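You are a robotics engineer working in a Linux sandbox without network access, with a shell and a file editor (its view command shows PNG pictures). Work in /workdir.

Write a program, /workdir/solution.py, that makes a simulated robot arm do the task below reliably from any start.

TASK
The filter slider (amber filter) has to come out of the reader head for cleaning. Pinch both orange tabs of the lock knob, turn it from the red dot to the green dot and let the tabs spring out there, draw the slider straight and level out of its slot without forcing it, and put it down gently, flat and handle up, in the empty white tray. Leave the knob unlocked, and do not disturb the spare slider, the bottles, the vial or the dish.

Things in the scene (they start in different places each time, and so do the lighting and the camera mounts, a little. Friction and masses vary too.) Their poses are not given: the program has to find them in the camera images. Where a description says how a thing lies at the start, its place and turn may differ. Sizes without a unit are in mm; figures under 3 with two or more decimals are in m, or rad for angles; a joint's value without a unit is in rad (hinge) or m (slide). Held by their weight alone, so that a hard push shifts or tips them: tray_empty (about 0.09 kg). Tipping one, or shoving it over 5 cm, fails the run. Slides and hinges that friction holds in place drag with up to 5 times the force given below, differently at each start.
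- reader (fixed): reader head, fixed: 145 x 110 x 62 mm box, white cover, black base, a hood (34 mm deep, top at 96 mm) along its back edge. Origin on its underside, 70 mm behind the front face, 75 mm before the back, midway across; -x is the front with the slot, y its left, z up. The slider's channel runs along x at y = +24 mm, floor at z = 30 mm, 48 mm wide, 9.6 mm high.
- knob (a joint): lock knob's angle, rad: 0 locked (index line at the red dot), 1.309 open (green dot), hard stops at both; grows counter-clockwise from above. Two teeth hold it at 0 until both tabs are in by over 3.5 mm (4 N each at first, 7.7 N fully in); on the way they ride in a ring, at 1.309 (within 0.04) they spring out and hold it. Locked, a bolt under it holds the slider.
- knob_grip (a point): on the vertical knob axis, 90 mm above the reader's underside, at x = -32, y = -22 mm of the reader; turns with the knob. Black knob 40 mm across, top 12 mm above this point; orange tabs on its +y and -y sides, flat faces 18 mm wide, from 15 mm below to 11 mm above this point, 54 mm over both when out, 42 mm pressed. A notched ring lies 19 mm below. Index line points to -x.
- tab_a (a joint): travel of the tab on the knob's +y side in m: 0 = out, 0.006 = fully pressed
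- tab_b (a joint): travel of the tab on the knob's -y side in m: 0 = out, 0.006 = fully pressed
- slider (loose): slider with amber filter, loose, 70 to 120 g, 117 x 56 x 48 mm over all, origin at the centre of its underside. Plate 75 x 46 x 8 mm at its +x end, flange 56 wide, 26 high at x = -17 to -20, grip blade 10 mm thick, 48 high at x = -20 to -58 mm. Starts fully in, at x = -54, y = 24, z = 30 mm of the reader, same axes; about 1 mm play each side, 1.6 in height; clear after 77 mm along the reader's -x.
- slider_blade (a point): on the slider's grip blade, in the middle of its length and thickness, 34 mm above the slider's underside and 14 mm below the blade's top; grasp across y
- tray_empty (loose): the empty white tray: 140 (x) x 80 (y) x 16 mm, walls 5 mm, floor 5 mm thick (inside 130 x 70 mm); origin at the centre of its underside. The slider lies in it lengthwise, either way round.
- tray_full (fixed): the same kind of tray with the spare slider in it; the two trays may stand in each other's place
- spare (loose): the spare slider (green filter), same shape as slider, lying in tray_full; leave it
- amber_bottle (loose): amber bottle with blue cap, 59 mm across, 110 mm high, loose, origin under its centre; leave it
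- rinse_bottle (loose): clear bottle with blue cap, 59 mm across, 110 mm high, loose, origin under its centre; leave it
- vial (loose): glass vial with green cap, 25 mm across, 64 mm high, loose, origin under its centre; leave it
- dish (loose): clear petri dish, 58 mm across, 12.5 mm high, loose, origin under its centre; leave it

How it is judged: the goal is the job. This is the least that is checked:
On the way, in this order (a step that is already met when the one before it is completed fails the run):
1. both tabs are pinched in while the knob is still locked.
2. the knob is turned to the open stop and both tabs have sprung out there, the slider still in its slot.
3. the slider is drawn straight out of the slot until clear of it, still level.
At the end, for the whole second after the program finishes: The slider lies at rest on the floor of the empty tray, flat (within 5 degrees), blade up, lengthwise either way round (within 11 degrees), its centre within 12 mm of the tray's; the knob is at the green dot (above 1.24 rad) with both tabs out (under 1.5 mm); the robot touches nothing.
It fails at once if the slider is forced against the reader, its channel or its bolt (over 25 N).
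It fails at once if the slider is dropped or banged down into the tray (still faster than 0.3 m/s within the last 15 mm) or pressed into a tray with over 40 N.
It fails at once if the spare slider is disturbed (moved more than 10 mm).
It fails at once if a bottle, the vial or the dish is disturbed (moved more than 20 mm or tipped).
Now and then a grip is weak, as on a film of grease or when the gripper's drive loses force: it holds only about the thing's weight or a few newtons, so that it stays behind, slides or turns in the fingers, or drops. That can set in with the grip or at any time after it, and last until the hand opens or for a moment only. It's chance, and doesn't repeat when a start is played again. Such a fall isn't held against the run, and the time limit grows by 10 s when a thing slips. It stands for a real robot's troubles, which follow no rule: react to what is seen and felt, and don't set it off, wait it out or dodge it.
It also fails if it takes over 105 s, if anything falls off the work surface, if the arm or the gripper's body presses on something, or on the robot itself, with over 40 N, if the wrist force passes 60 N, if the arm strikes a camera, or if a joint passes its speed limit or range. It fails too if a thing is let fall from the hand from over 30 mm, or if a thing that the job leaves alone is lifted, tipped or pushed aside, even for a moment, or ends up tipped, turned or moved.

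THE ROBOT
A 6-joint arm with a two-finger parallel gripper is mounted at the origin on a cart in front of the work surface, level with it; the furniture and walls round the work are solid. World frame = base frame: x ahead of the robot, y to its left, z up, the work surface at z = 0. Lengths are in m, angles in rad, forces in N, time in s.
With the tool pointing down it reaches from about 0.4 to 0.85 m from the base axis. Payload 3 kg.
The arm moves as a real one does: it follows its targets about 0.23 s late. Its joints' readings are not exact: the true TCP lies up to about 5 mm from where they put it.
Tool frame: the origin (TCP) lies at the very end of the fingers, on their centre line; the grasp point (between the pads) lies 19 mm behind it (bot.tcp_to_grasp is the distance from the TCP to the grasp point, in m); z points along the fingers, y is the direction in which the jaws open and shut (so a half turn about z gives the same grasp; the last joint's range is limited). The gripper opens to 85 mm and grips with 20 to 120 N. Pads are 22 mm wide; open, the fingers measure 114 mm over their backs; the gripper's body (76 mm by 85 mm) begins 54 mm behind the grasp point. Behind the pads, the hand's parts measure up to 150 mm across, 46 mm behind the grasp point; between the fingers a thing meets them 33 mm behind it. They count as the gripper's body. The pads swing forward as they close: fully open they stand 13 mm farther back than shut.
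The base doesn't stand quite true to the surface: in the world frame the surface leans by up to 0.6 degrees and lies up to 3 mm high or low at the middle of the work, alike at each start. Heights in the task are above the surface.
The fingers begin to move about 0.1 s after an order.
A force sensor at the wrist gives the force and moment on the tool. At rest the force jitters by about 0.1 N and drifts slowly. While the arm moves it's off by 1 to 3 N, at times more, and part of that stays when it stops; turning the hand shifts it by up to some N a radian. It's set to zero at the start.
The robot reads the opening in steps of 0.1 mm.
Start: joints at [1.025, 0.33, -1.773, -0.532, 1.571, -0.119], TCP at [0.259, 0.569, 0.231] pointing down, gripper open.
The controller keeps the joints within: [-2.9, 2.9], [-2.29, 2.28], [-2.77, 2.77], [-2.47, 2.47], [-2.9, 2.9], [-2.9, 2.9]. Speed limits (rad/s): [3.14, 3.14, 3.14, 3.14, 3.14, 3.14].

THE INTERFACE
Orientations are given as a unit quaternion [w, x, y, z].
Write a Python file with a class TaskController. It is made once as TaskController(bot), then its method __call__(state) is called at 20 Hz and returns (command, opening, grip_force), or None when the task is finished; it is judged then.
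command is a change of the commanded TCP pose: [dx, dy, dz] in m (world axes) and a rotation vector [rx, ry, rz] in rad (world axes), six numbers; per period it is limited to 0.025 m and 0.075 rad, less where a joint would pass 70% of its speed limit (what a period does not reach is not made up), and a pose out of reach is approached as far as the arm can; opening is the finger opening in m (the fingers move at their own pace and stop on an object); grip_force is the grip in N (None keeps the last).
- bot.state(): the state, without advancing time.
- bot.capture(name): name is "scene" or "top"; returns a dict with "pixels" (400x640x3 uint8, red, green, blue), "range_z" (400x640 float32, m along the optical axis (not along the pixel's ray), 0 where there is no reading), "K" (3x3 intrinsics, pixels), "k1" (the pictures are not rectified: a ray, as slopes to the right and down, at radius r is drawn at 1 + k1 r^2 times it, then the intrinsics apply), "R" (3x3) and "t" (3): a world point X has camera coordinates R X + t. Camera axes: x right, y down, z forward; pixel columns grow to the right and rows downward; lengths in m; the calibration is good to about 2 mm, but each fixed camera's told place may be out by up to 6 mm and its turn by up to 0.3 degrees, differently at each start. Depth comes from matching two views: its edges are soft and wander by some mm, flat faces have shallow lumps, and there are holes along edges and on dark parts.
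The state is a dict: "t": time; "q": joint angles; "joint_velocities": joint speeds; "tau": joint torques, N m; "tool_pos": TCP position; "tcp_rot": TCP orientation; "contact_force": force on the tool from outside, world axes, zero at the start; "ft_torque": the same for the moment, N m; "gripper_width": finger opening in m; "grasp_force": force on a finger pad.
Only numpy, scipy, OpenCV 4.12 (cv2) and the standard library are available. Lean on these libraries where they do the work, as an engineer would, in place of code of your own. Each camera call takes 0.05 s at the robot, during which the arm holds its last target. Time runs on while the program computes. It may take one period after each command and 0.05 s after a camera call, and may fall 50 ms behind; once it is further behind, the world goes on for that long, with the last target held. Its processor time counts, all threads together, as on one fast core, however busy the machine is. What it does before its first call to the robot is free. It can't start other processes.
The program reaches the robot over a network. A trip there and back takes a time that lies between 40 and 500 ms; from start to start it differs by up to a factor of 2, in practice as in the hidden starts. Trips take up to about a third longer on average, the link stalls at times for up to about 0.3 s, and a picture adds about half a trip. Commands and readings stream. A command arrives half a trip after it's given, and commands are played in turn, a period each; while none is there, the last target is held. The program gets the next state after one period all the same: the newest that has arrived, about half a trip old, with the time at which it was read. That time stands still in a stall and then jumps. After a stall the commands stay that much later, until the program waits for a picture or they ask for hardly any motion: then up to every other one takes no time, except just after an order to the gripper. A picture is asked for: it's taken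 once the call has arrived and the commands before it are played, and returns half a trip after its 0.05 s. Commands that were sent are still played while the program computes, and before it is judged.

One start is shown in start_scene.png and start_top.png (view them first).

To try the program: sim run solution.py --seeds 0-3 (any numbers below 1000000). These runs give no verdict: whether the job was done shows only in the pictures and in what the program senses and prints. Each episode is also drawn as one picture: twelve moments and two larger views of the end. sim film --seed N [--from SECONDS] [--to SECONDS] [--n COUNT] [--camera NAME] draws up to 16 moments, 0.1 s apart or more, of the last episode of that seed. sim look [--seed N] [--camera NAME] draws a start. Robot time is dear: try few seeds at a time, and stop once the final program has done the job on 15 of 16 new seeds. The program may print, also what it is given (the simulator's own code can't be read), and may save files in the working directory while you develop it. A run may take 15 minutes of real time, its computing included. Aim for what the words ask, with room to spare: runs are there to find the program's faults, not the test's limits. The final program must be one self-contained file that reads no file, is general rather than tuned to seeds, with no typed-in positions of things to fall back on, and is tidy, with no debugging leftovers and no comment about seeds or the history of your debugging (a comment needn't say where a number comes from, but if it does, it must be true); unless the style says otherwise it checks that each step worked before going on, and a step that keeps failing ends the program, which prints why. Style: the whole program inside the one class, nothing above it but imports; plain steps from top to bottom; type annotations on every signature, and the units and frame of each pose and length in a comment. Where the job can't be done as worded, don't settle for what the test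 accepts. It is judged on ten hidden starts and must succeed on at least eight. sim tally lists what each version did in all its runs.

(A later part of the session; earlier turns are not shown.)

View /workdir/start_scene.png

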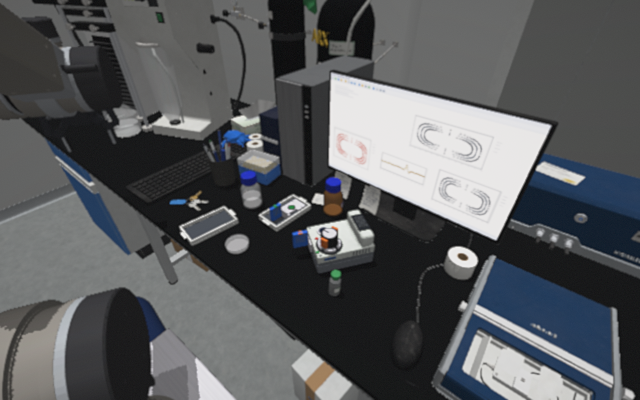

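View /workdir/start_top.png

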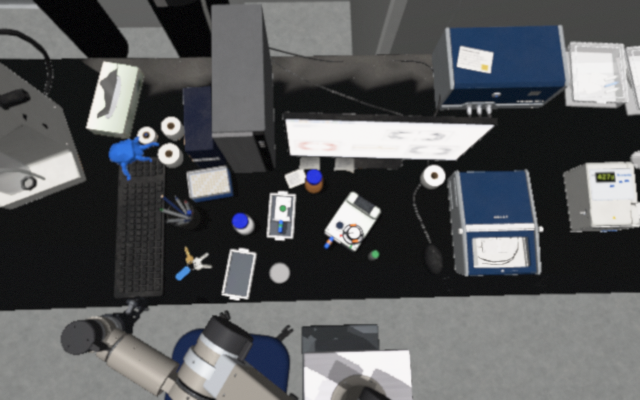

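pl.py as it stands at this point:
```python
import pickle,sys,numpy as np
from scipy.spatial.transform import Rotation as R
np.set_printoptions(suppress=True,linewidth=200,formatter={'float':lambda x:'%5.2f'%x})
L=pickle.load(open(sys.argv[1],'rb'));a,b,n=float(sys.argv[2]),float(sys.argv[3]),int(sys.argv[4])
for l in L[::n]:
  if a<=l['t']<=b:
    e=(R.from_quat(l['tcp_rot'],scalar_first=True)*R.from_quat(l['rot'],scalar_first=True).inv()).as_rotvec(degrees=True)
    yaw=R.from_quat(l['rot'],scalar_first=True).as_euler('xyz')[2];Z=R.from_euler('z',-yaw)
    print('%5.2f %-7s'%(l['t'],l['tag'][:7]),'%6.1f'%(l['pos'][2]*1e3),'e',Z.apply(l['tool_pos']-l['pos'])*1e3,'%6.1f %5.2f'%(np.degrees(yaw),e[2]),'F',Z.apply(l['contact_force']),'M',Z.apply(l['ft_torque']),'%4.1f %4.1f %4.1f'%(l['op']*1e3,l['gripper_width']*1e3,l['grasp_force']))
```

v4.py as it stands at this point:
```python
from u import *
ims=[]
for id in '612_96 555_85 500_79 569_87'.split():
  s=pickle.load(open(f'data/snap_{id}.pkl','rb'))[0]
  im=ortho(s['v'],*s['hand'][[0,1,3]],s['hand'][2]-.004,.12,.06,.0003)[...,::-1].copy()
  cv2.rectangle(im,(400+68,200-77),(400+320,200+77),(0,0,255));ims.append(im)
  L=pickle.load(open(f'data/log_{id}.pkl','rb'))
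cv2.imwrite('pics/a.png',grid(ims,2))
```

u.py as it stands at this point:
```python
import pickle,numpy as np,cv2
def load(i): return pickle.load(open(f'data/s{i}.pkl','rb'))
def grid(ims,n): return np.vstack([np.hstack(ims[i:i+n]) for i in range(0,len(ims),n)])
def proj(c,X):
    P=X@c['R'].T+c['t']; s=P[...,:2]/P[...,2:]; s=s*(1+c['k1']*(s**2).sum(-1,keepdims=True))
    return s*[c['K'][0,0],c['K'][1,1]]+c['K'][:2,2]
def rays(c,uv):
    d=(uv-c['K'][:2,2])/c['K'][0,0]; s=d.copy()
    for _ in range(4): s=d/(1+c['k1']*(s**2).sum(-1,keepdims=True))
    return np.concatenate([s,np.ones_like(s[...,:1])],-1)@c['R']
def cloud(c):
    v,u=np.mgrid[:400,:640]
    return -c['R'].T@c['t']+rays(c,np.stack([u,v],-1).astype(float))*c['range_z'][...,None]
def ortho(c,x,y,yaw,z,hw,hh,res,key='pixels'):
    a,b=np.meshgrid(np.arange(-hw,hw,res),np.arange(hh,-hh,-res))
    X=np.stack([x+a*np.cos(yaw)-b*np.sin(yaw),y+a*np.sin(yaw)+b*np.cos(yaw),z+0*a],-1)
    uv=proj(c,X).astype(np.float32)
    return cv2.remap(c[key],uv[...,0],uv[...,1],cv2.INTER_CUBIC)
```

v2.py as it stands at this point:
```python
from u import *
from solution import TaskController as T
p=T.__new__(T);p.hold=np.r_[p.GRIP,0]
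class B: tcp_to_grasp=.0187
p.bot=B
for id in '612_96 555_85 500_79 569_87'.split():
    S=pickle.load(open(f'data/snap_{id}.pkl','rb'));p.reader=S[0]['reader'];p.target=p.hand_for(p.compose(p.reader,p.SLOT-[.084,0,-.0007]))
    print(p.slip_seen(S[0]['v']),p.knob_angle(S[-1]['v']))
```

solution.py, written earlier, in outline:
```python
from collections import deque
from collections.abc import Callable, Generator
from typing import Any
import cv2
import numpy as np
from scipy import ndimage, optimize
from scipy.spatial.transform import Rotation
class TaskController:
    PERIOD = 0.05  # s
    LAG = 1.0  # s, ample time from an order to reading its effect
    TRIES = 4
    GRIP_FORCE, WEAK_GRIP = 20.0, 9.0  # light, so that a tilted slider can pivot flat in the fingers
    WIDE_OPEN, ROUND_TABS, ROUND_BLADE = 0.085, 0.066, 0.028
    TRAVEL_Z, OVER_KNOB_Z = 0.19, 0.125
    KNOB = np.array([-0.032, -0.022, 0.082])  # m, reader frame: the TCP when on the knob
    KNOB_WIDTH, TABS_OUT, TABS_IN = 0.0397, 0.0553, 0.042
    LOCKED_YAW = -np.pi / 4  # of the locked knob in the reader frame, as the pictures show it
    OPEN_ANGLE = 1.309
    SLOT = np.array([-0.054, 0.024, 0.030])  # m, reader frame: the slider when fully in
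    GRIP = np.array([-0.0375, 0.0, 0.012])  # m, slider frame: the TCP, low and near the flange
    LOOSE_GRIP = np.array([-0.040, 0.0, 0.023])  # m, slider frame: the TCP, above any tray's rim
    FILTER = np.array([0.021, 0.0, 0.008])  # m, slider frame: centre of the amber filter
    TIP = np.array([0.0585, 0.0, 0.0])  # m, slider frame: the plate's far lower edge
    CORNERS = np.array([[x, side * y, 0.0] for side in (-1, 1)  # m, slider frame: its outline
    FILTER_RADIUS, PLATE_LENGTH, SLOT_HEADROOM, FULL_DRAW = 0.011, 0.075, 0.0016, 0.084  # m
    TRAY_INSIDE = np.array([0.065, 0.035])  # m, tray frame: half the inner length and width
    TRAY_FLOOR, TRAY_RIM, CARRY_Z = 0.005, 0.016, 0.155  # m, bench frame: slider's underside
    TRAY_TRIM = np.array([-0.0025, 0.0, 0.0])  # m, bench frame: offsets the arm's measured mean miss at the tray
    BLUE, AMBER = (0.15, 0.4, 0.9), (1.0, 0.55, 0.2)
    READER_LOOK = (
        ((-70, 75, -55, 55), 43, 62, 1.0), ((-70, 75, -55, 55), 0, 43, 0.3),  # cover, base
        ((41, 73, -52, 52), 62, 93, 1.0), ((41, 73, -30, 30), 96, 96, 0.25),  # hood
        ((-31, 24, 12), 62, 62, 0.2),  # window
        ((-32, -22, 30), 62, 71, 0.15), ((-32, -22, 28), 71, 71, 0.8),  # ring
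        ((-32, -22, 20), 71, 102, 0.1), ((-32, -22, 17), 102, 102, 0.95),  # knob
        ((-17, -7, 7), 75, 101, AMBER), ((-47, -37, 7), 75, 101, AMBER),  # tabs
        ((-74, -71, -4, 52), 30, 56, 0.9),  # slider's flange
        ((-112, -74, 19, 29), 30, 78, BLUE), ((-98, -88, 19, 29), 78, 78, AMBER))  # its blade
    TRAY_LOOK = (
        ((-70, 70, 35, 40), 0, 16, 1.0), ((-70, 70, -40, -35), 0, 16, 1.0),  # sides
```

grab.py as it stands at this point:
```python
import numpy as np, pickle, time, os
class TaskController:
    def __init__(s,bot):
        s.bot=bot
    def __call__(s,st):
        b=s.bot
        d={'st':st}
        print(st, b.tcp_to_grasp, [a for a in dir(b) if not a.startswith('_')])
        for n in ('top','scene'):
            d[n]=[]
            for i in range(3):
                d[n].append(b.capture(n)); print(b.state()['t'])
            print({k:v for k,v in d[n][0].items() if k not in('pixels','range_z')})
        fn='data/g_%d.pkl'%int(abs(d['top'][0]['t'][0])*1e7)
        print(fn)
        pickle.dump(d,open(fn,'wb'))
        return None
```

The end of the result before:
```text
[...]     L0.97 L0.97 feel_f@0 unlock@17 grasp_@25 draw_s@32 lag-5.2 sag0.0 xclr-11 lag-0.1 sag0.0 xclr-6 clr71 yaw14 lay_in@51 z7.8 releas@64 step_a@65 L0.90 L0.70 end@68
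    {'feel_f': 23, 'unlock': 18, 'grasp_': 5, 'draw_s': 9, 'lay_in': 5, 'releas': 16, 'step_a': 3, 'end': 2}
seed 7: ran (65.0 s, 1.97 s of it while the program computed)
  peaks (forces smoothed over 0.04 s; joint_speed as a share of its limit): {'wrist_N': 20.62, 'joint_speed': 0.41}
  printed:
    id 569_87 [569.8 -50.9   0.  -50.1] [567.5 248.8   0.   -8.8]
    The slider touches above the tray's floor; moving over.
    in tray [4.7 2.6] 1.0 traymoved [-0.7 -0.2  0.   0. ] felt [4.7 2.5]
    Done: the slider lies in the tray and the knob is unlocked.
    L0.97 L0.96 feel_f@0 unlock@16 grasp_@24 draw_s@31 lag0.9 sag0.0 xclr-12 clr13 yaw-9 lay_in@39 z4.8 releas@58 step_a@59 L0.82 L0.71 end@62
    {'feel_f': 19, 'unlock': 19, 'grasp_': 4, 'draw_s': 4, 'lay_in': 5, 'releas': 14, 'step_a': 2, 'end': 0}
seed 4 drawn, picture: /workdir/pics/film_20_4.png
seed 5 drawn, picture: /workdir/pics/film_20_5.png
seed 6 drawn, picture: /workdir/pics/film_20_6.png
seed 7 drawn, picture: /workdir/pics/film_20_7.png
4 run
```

```bash
cd /workdir; python3 pl.py data/log_612_96.pkl 36 69 9; python3 v4.py; sim tally; sim film --seed 6 --from 48 --to 54 --n 6 --camera top
```

View /workdir/pics/a.png

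```text
36.11 draw_sl   43.0 e [13.98  0.22  0.52]  -55.1 -0.01 F [ 0.05 -2.15 -1.61] M [-0.48 -0.06 -0.23]  0.0  9.8 20.2
36.54 draw_sl   43.1 e [14.13  0.25  0.60]  -55.1  0.00 F [ 0.77 -2.81 -2.39] M [-0.52 -0.05 -0.22]  0.0  9.8 20.2
36.98 draw_sl   43.0 e [15.15  0.82  6.82]  -55.1 -0.01 F [ 1.21 -3.01 -6.59] M [-0.64  0.21 -0.31]  0.0  9.8 22.8
37.27 draw_sl   43.0 e [14.07  0.51 10.79]  -55.1  0.01 F [ 0.53 -2.97 -5.76] M [-0.47  0.24 -0.23]  0.0  9.8 20.6
38.67 lay_in_   51.5 e [-0.06  0.22 -7.86]  -55.1  0.00 F [ 0.41 -0.05 -1.22] M [-0.00  0.01  0.00]  0.0  9.8 20.1
39.11 lay_in_  108.9 e [-0.24  0.53 -65.35]  -55.1  0.00 F [ 0.24 -0.04 -1.33] M [-0.00  0.00  0.01]  0.0  9.8 20.1
39.54 lay_in_  162.5 e [-0.94 -0.00 -96.63]  -55.1  0.00 F [ 0.25 -0.44 -1.57] M [-0.01  0.02  0.01]  0.0  9.8 20.1
40.02 lay_in_  167.5 e [ 3.14 -8.47 -42.37]  -44.4 -10.66 F [-0.01 -0.10 -1.44] M [ 0.01  0.03  0.00]  0.0  9.8 20.1
40.46 lay_in_  167.6 e [ 4.56 -35.30 -4.33]  -11.9 -42.83 F [-0.20 -0.54 -1.59] M [ 0.00  0.04  0.01]  0.0  9.8 20.1
40.92 lay_in_  159.4 e [-0.78 -28.99  9.96]   -1.3 -34.00 F [-1.28 -0.35 -1.62] M [ 0.00  0.05  0.02]  0.0  9.8 20.1
41.35 lay_in_   88.5 e [-0.15 -6.19 83.57]   -1.3 -6.46 F [-1.78 -2.12 -0.75] M [-0.07  0.11  0.05]  0.0  9.8 20.1
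41.82 lay_in_   67.7 e [ 2.97 -0.33 76.71]   -1.3 -0.25 F [-2.98 -0.76 -1.28] M [-0.04  0.09  0.05]  0.0  9.8 20.1
42.25 lay_in_   67.7 e [ 3.34  0.14 15.12]   -1.3 -0.10 F [-2.52 -2.00 -1.42] M [-0.06  0.09  0.04]  0.0  9.8 20.1
42.66 lay_in_   67.2 e [ 0.62  0.08  2.02]   -1.3  0.00 F [-0.19 -0.36  0.22] M [-0.01  0.01 -0.01]  0.0  9.8 20.1
43.16 lay_in_   55.7 e [ 0.09  0.23 12.59]   -1.3  0.00 F [ 0.16 -0.15  0.06] M [-0.01  0.01 -0.01]  0.0  9.8 20.1
43.61 lay_in_   39.6 e [ 0.05  0.13 24.71]   -1.3  0.00 F [-0.10  0.04  0.36] M [-0.00 -0.00 -0.03]  0.0  9.8 20.1
44.08 lay_in_   32.6 e [ 0.06  0.11 16.83]   -1.3  0.00 F [ 0.29  0.45 -0.39] M [ 0.01 -0.01 -0.03]  0.0  9.8 20.1
44.52 lay_in_   31.7 e [-0.47  0.02  4.14]   -1.3  0.00 F [-0.27 -0.07  0.22] M [-0.00  0.01 -0.01]  0.0  9.8 20.1
44.98 lay_in_   30.8 e [-0.89  0.56  1.54]   -1.3  0.06 F [-0.38 -0.04 -0.02] M [ 0.01  0.03 -0.02]  0.0  9.8 20.1
45.40 lay_in_   29.9 e [-0.99  0.53  1.45]   -1.3  0.06 F [-0.25 -0.24  0.04] M [-0.02  0.01 -0.01]  0.0  9.8 20.1
45.86 lay_in_   29.0 e [-0.14  0.67  2.02]   -1.3  0.07 F [-0.45 -0.13  0.24] M [-0.01  0.02  0.00]  0.0  9.8 20.1
46.32 lay_in_   28.1 e [-0.06  0.68  2.11]   -1.3  0.07 F [-0.55 -0.07 -0.02] M [-0.00  0.03 -0.00]  0.0  9.8 20.1
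46.73 lay_in_   27.2 e [-0.04  0.68  2.21]   -1.3  0.07 F [-0.61  0.01 -0.02] M [-0.01  0.02 -0.01]  0.0  9.8 20.1
47.16 lay_in_   26.3 e [-0.04  0.66  2.24]   -1.3  0.06 F [-0.46 -0.27  0.08] M [-0.02  0.01  0.00]  0.0  9.8 20.1
47.64 lay_in_   29.0 e [ 0.23  0.72 -1.13]   -1.3  0.06 F [-1.63 -0.66  4.33] M [-0.04 -0.16 -0.00]  0.0  9.8 20.7
48.12 lay_in_   31.9 e [ 0.16  0.71 -5.22]   -1.3  0.06 F [-1.57 -0.15  5.02] M [ 0.02 -0.21 -0.01]  0.0  9.8 20.8
48.55 lay_in_   31.9 e [ 4.95  0.70 -3.25]   -1.3  0.07 F [-0.07 -0.18 -0.22] M [-0.02  0.01 -0.00]  0.0  9.8 20.1
48.99 lay_in_   31.9 e [ 4.76 -0.19  1.19]   -1.3 -0.06 F [ 0.19 -0.45  0.20] M [-0.01  0.02 -0.02]  0.0  9.8 20.1
49.43 lay_in_   31.9 e [ 0.32 -0.80  0.32]   -1.3 -0.06 F [ 0.28 -0.04  0.63] M [-0.01 -0.02  0.01]  0.0  9.8 20.1
49.92 lay_in_   31.2 e [ 0.33 -0.80  1.26]   -1.3 -0.13 F [ 0.29  0.03  0.46] M [-0.01 -0.02 -0.01]  0.0  9.8 20.1
50.37 lay_in_   30.3 e [ 0.50 -0.77  2.33]   -1.3 -0.13 F [ 0.21  0.05  0.16] M [-0.02 -0.00 -0.02]  0.0  9.8 20.1
50.82 lay_in_   29.4 e [ 0.79  0.22  3.81]   -1.3 -0.03 F [ 0.24 -0.04 -0.15] M [-0.00 -0.01 -0.00]  0.0  9.8 20.1
51.27 lay_in_   28.5 e [ 0.10  0.10  2.47]   -1.3 -0.03 F [ 0.43  0.18 -0.18] M [-0.01 -0.02 -0.01]  0.0  9.8 20.1
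51.68 lay_in_   27.6 e [-0.22  0.36  2.06]   -1.3 -0.03 F [ 0.37  0.04  0.26] M [ 0.01 -0.03 -0.01]  0.0  9.8 20.1
52.16 lay_in_   26.7 e [-0.36  0.34  1.90]   -1.3 -0.03 F [ 0.32  0.00  0.21] M [ 0.01 -0.01  0.00]  0.0  9.8 20.1
52.62 lay_in_   25.8 e [-0.48  0.30  1.81]   -1.3 -0.03 F [ 0.10 -0.28  0.27] M [-0.03 -0.01 -0.01]  0.0  9.8 20.1
53.03 lay_in_   24.9 e [-0.48  0.31  1.94]   -1.3  0.04 F [-0.41 -0.36  2.32] M [-0.02 -0.10  0.01]  0.0  9.8 20.3
53.50 lay_in_   24.0 e [-0.41  0.31  1.92]   -1.3  0.04 F [-0.84 -0.48  4.73] M [-0.01 -0.18  0.01]  0.0  9.8 20.7
53.93 lay_in_   23.1 e [ 0.10  0.38  2.25]   -1.3  0.04 F [-0.90 -0.07  5.62] M [ 0.01 -0.24 -0.02]  0.0  9.8 20.8
54.39 lay_in_   28.7 e [ 0.34  0.43 -3.82]   -1.3  0.04 F [-3.37 -0.66 13.62] M [-0.05  0.14  0.00]  0.0  9.8 22.0
54.88 lay_in_   29.0 e [ 0.73  0.49 -4.74]   -1.3  0.04 F [ 0.96 -0.04  4.07] M [ 0.01 -0.57 -0.01]  0.0  9.8 20.6
55.30 lay_in_   29.0 e [ 1.02  0.52 -0.04]   -1.3  0.04 F [-0.00  0.15  0.08] M [ 0.00 -0.03  0.00]  0.0  9.8 20.1
55.77 lay_in_   29.0 e [ 1.27  0.56  1.28]   -1.3  0.04 F [-0.18 -0.15 -0.10] M [-0.02 -0.00 -0.00]  0.0  9.8 20.1
56.23 lay_in_   28.9 e [ 0.14  0.42  0.73]   -1.3  0.04 F [ 0.26  0.07 -0.05] M [ 0.01 -0.01 -0.01]  0.0  9.8 20.1
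56.64 lay_in_   28.0 e [ 0.11  0.13  1.59]   -1.3  0.04 F [ 0.27 -0.01  0.20] M [ 0.01  0.02  0.02]  0.0  9.8 20.1
57.11 lay_in_   27.1 e [ 0.11  0.11  2.49]   -1.3 -0.03 F [ 0.38 -0.12  0.12] M [-0.02  0.03  0.01]  0.0  9.8 20.1
57.52 lay_in_   26.2 e [ 0.12  0.11  3.39]   -1.3 -0.03 F [ 0.22 -0.11  0.27] M [ 0.02 -0.01  0.02]  0.0  9.8 20.1
57.98 lay_in_   25.3 e [-0.24  0.04  2.27]   -1.3 -0.03 F [ 0.41  0.01  0.16] M [ 0.02 -0.01  0.00]  0.0  9.8 20.1
58.46 lay_in_   24.4 e [-0.31  0.04  1.96]   -1.3 -0.03 F [-0.06 -0.16  0.25] M [-0.00  0.01  0.01]  0.0  9.8 20.1
58.92 lay_in_   23.5 e [-0.43  0.02  1.87]   -1.3 -0.03 F [ 0.07  0.44  0.66] M [ 0.02 -0.01  0.01]  0.0  9.8 20.1
59.38 lay_in_   26.9 e [-0.30  0.06 -2.14]   -1.3 -0.03 F [-1.82  0.02  8.24] M [-0.01  0.27  0.01]  0.0  9.8 21.2
59.73 lay_in_   28.9 e [-0.58  0.04 -5.14]   -1.3 -0.03 F [ 1.72  0.36  5.07] M [ 0.08 -0.63  0.01]  0.0  9.8 20.7
60.26 lay_in_   28.9 e [-0.49  0.32 -2.36]   -1.3  0.04 F [-0.09  0.06  0.27] M [ 0.01  0.01 -0.00]  0.0  9.8 20.1
60.71 lay_in_   28.9 e [ 0.04  0.39  0.45]   -1.3  0.04 F [-0.13  0.08  0.43] M [-0.00  0.01 -0.01]  0.0  9.8 20.1
61.12 lay_in_   28.9 e [ 0.04  0.39  0.57]   -1.3  0.04 F [-0.06 -0.05  0.05] M [ 0.00  0.02  0.02]  0.0  9.8 20.1
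61.61 lay_in_   28.1 e [ 0.02  0.40  1.35]   -1.3  0.04 F [-0.03 -0.13  0.08] M [ 0.00  0.01 -0.01]  0.0  9.8 20.1
62.03 lay_in_   27.2 e [ 0.04  0.39  2.28]   -1.3  0.04 F [-0.19  0.05 -0.03] M [ 0.00 -0.01 -0.00]  0.0  9.8 20.1
62.42 lay_in_   26.3 e [ 0.04  0.37  3.17]   -1.3  0.04 F [-0.05 -0.03 -0.02] M [-0.00  0.00  0.01]  0.0  9.8 20.1
62.98 lay_in_   25.4 e [-0.02  0.37  2.20]   -1.3  0.04 F [-0.09 -0.57  0.16] M [-0.02  0.00  0.01]  0.0  9.8 20.1
63.42 lay_in_   24.5 e [ 0.30  0.40  2.23]   -1.3  0.04 F [-0.20 -0.12  0.14] M [ 0.01  0.01  0.01]  0.0  9.8 20.1
63.86 lay_in_   23.6 e [ 0.19  0.40  2.20]   -1.3 -0.03 F [ 0.26 -0.13  0.25] M [ 0.01 -0.01  0.01]  0.0  9.8 20.1
64.31 lay_in_   22.7 e [ 0.05  0.38  2.14]   -1.3 -0.03 F [ 0.24 -0.22  0.16] M [-0.02  0.01  0.03]  0.0  9.8 20.1
64.73 lay_in_   21.8 e [-0.04  0.08  2.10]   -1.3 -0.03 F [ 0.31  0.04  0.24] M [ 0.01 -0.01 -0.01]  0.0  9.8 20.1
65.21 lay_in_   20.9 e [-0.00  0.07  2.20]   -1.3 -0.03 F [-0.61 -0.02  4.59] M [ 0.02 -0.21 -0.01]  0.0  9.8 20.7
65.66 lay_in_   20.0 e [ 0.35  0.11  2.33]   -1.3 -0.03 F [-0.84  0.03  4.51] M [ 0.03 -0.21 -0.00]  0.0  9.8 20.7
66.11 lay_in_   19.1 e [ 0.17  0.10  2.20]   -1.3 -0.03 F [-0.59  0.07  4.47] M [ 0.07 -0.21  0.01]  0.0  9.8 20.7
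66.57 lay_in_   18.2 e [-0.01  0.07  2.06]   -1.3 -0.03 F [-0.99  0.24  4.78] M [ 0.08 -0.23  0.03]  0.0  9.8 20.8
67.02 lay_in_   17.3 e [-0.08  0.05  1.96]   -1.3  0.03 F [-0.70 -0.48  5.11] M [ 0.00 -0.27 -0.02]  0.0  9.8 20.8
67.47 lay_in_   16.4 e [ 0.40  0.09  2.28]   -1.3  0.03 F [-0.76 -0.09  4.77] M [ 0.06 -0.27  0.01]  0.0  9.8 20.8
67.92 lay_in_   15.5 e [ 0.27  0.23  2.26]   -1.3  0.03 F [-1.04 -0.65  5.96] M [ 0.00 -0.13 -0.02]  0.0  9.8 20.9
68.38 release   17.7 e [ 0.72  0.34 -0.07]   -1.3  0.03 F [-3.87 -0.47 18.64] M [ 0.15  0.36  0.01]  1.2  9.8 22.7
68.82 release   17.7 e [ 0.91  0.36 -0.13]   -1.3  0.03 F [-4.97 -0.47 23.11] M [ 0.12  0.52  0.01] 19.4  9.8 23.5
version 1, grab.py: 6 runs, on seeds 0-5; peak wrist force 0 N, highest fall 0 mm, largest shift of a thing to be left alone 0 mm
version 2, exp.py: 1 runs, on seeds 0; peak wrist force 41 N, highest fall 0 mm, largest shift of a thing to be left alone 0 mm
version 3, dev.py: 2 runs, on seeds 1-2; peak wrist force 45 N, highest fall 0 mm, largest shift of a thing to be left alone 0 mm
version 4, dev.py: 3 runs, on seeds 1-3; peak wrist force 34 N, highest fall 0 mm, largest shift of a thing to be left alone 0 mm
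version 5, dev.py: 4 runs, on seeds 4-7; peak wrist force 28 N, highest fall 0 mm, largest shift of a thing to be left alone 3 mm
version 6, dev.py: 4 runs, on seeds 4-7; peak wrist force 28 N, highest fall 0 mm, largest shift of a thing to be left alone 6 mm
The program as it stands hasn't run.
picture: /workdir/pics/part_0_6.png
```

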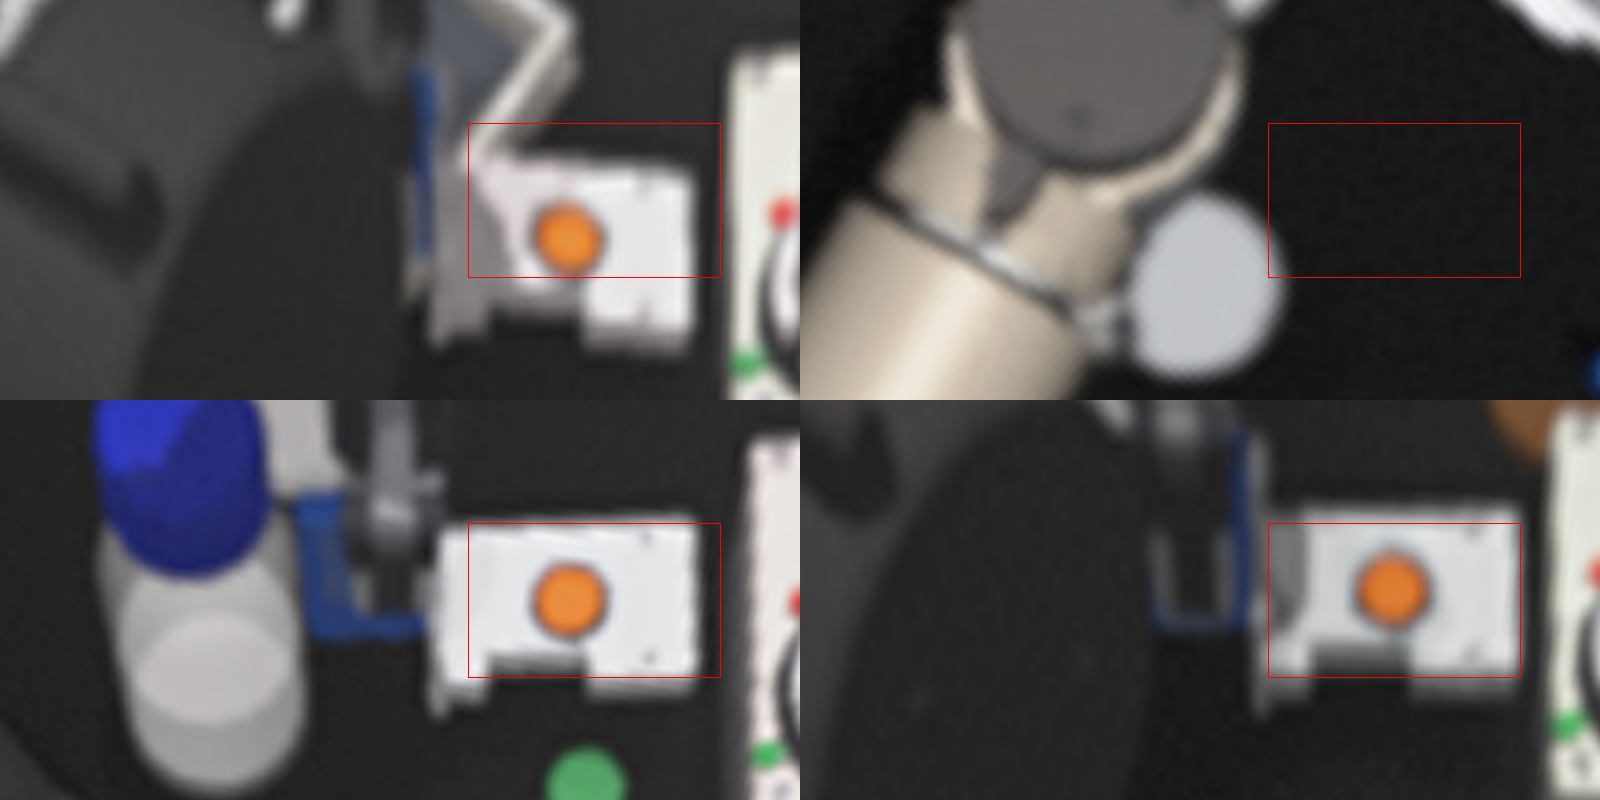

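View /workdir/pics/part_0_6.png

```bash
cd /workdir; cat > grab.py <<'E'
import pickle
class TaskController:
    def __init__(s,bot): s.bot=bot
    def __call__(s,st):
        d={'st':st,'top':[s.bot.capture('top')],'scene':[s.bot.capture('scene')]}
        fn='data/g_%d.pkl'%int(abs(d['top'][0]['t'][0])*1e7);print(fn);pickle.dump(d,open(fn,'wb'))
E
sim run grab.py --seeds 6-29 > g.txt; python3 - <<'E'
import re,os
for a,b in re.findall(r'seed (\d+): ran.*?(data/g_\d+.pkl)',open('g.txt').read(),re.S): os.rename(b,f'data/s{a}.pkl')
E
cat > v2.py <<'E'
from u import *
from solution import TaskController as T
np.set_printoptions(precision=0,suppress=True,linewidth=200);k=[1e3,1e3,1e3,57.3]
class Bot:
    def __init__(s,d):s.d=d
    def state(s):return s.d['st']
    def capture(s,n):return dict(s.d[n][0])
def caps(p,v):
    x,y=np.mgrid[.3:.8:.001,-.3:.5:.001];c=p.colours_at(v,np.dstack([x,y,0*x+.11]))
    m=np.uint8((c[...,2]>.5)&(c[...,1]<.5*c[...,2]));n,l,s,ce=cv2.connectedComponentsWithStats(m)
    return [np.array([.3+b/1e3,-.3+a/1e3,0]) for (a,b),ss in zip(ce[1:],s[1:]) if ss[4]>900]
ims=[]
for i in range(30):
    p=T(Bot(load(i)));p.survey();p.hold=np.r_[p.GRIP,0];v=p.look('top')
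    ex=p.hand_for(p.compose(p.reader,p.SLOT-[.084,0,0]));tr=p.pose_over_tray()
    print(i,p.reader*k,p.tray*k,'%.2f'%p.refine(v,p.TRAY_LOOK,p.tray)[0],'exit r%.0f'%(np.hypot(*ex[:2])*1e3),[p.local(ex,c)[:2]*1e3 for c in caps(p,v) if np.linalg.norm((c-ex[:3])[:2])<.125],'tray',round(tr[3]*57),[p.local(tr,c)[:2]*1e3 for c in caps(p,v) if np.linalg.norm((c-tr[:3])[:2])<.125])
    if i in(6,7):
        S=pickle.load(open('data/snap_%s.pkl'%{6:'500_79',7:'569_87'}[i],'rb'))[-1]
        print('   moved',[(p.local(S['reader'],a)-p.local(p.reader,b))*1e3 for a,b in zip(caps(p,S['v']),caps(p,v))])
    im=ortho(v,.55,.1,-np.pi/2,.016,.36,.24,.002)[...,::-1].copy()
    f=lambda q:(int((.46-q[1])/.002),int((.79-q[0])/.002))
    cv2.polylines(im,[np.array([f(q) for q in p.place(p.tray,np.array([[.07,.04,0],[.07,-.04,0],[-.07,-.04,0],[-.07,.04,0]]))]),np.array([f(q) for q in p.place(ex,np.array([[.038,.063,0],[.038,-.063,0],[-.038,-.063,0],[-.038,.063,0]]))])],True,(0,0,255));cv2.putText(im,str(i),(0,230),0,.7,(0,255,255));ims.append(im)
cv2.imwrite('pics/a.png',grid(ims,5))
E
OPENBLAS_NUM_THREADS=1 python3 v2.py
```

View /workdir/pics/a.png

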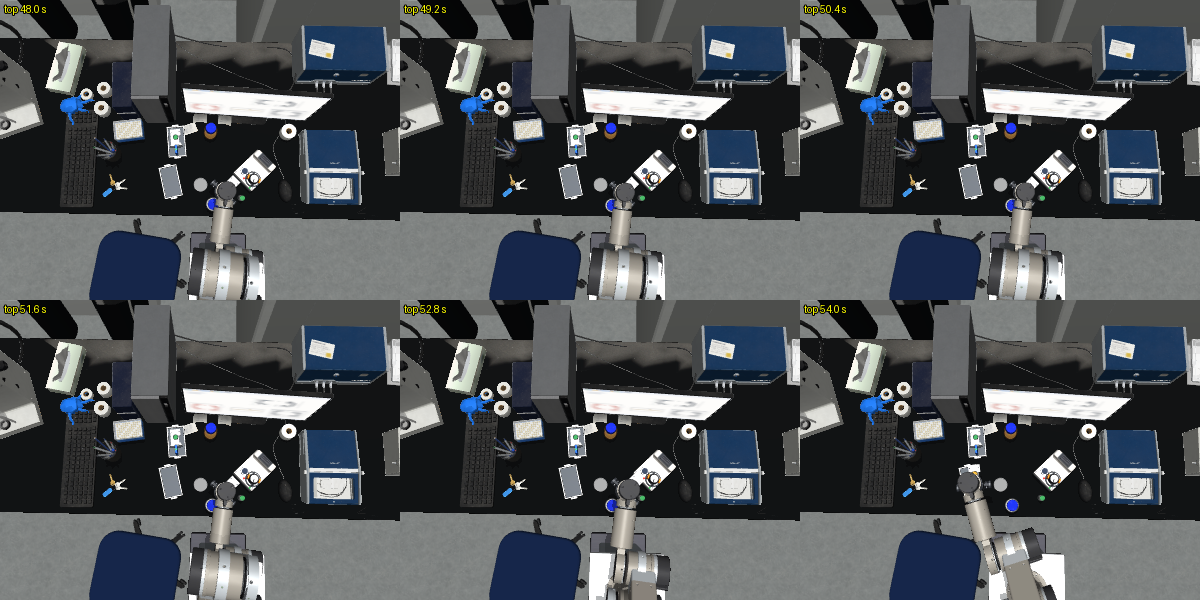

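```text
0 [513.  28.   0. -57.] [453. 257.   0. -20.] 0.94 exit r476 [] tray -20 []
1 [588. -89.   0. -28.] [659. 164.   0.   2.] 0.81 exit r443 [] tray 2 [array([  12., -100.])]
2 [ 526. -141.    0.  -55.] [508. 366.   0. -14.] 0.95 exit r445 [array([-74., -24.])] tray -14 []
3 [558. -59.   0. -39.] [524. 304.   0.   1.] 0.96 exit r442 [] tray 1 []
4 [612. -66.   0. -55.] [573. 136.   0.  -1.] 0.96 exit r539 [] tray -1 [array([-82.,  89.])]
5 [556. -57.   0. -49.] [481. 371.   0. -11.] 0.97 exit r467 [] tray -11 []
6 [ 501. -108.    0.  -45.] [449. 248.   0.  14.] 0.97 exit r396 [array([-47.,  -7.])] tray 14 []
   moved [array([-6., -0.,  0.]), array([0., 0., 0.])]
7 [570. -51.   0. -50.] [568. 249.   0.  -9.] 0.96 exit r486 [array([-16.,  71.])] tray -9 [array([  7., -98.])]
   moved [array([0., 0., 0.]), array([ 0., -0.,  0.])]
8 [598.  57.   0. -33.] [414. 240.   0. -10.] 0.96 exit r494 [] tray -10 []
9 [543.  16.   0. -33.] [503. 362.   0. -18.] 0.97 exit r430 [array([ -1., 124.])] tray -18 []
10 [628. -53.   0. -53.] [472. 351.   0.  18.] 0.67 exit r551 [array([-120.,   20.])] tray 18 []
11 [570.  61.   0. -57.] [609. 236.   0.   1.] 0.78 exit r540 [] tray 1 []
12 [513.  65.   0. -52.] [547. 223.   0.   1.] 0.97 exit r476 [] tray 1 []
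13 [532.  16.   0. -49.] [587. 257.   0.  13.] 0.93 exit r466 [array([-75.,  64.])] tray 13 [array([-107.,   39.])]
14 [541.  38.   0. -30.] [465. 259.   0. -12.] 0.74 exit r427 [array([ 40., -78.])] tray -12 []
15 [ 577. -126.    0.  -56.] [557. 227.   0.  14.] 0.98 exit r499 [] tray 14 [array([-89., -25.])]
16 [570. -84.   0. -46.] [529. 170.   0.   8.] 0.96 exit r470 [] tray 8 [array([-32., 115.])]
17 [ 505. -100.    0.  -46.] [601. 236.   0.   4.] 0.87 exit r403 [] tray 4 [array([-91.,   3.])]
18 [575.  30.   0. -55.] [571. 266.   0.   9.] 0.91 exit r528 [array([-32., -37.])] tray 9 [array([-97., -53.])]
19 [598.  13.   0. -55.] [527. 347.   0.   1.] 0.68 exit r546 [array([-64.,   6.])] tray 1 [array([  -3., -119.])]
20 [ 546. -153.    0.  -41.] [431. 357.   0.  -9.] 0.79 exit r430 [] tray -9 []
21 [598.  53.   0. -55.] [462. 373.   0.   7.] 0.95 exit r558 [array([-53., -13.])] tray 7 []
22 [ 528. -132.    0.  -37.] [563. 241.   0. -18.] 0.96 exit r402 [] tray -18 [array([-35., -93.])]
23 [518. -38.   0. -54.] [598. 169.   0.  -6.] 0.68 exit r450 [array([-32.,  50.])] tray -6 [array([-101.,  -11.])]
24 [520.  37.   0. -41.] [427. 287.   0.  -3.] 0.96 exit r439 [array([ 40., -88.])] tray -3 []
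25 [ 534. -148.    0.  -46.] [465. 294.   0.  17.] 0.84 exit r428 [] tray 17 []
26 [493.  21.   0. -35.] [629. 169.   0.  -7.] 0.81 exit r390 [] tray -6 []
27 [593. -11.   0. -47.] [521. 290.   0. -19.] 0.71 exit r510 [array([-77.,  -1.])] tray -19 [array([  -5., -122.])]
28 [547.  86.   0. -56.] [618. 300.   0.  13.] 0.97 exit r529 [array([ 4., -3.])] tray 13 [array([-119.,  -25.]), array([  -6., -120.])]
29 [ 551. -109.    0.  -49.] [545. 140.   0.   5.] 0.91 exit r455 [] tray 5 [array([-24.,  87.])]
```

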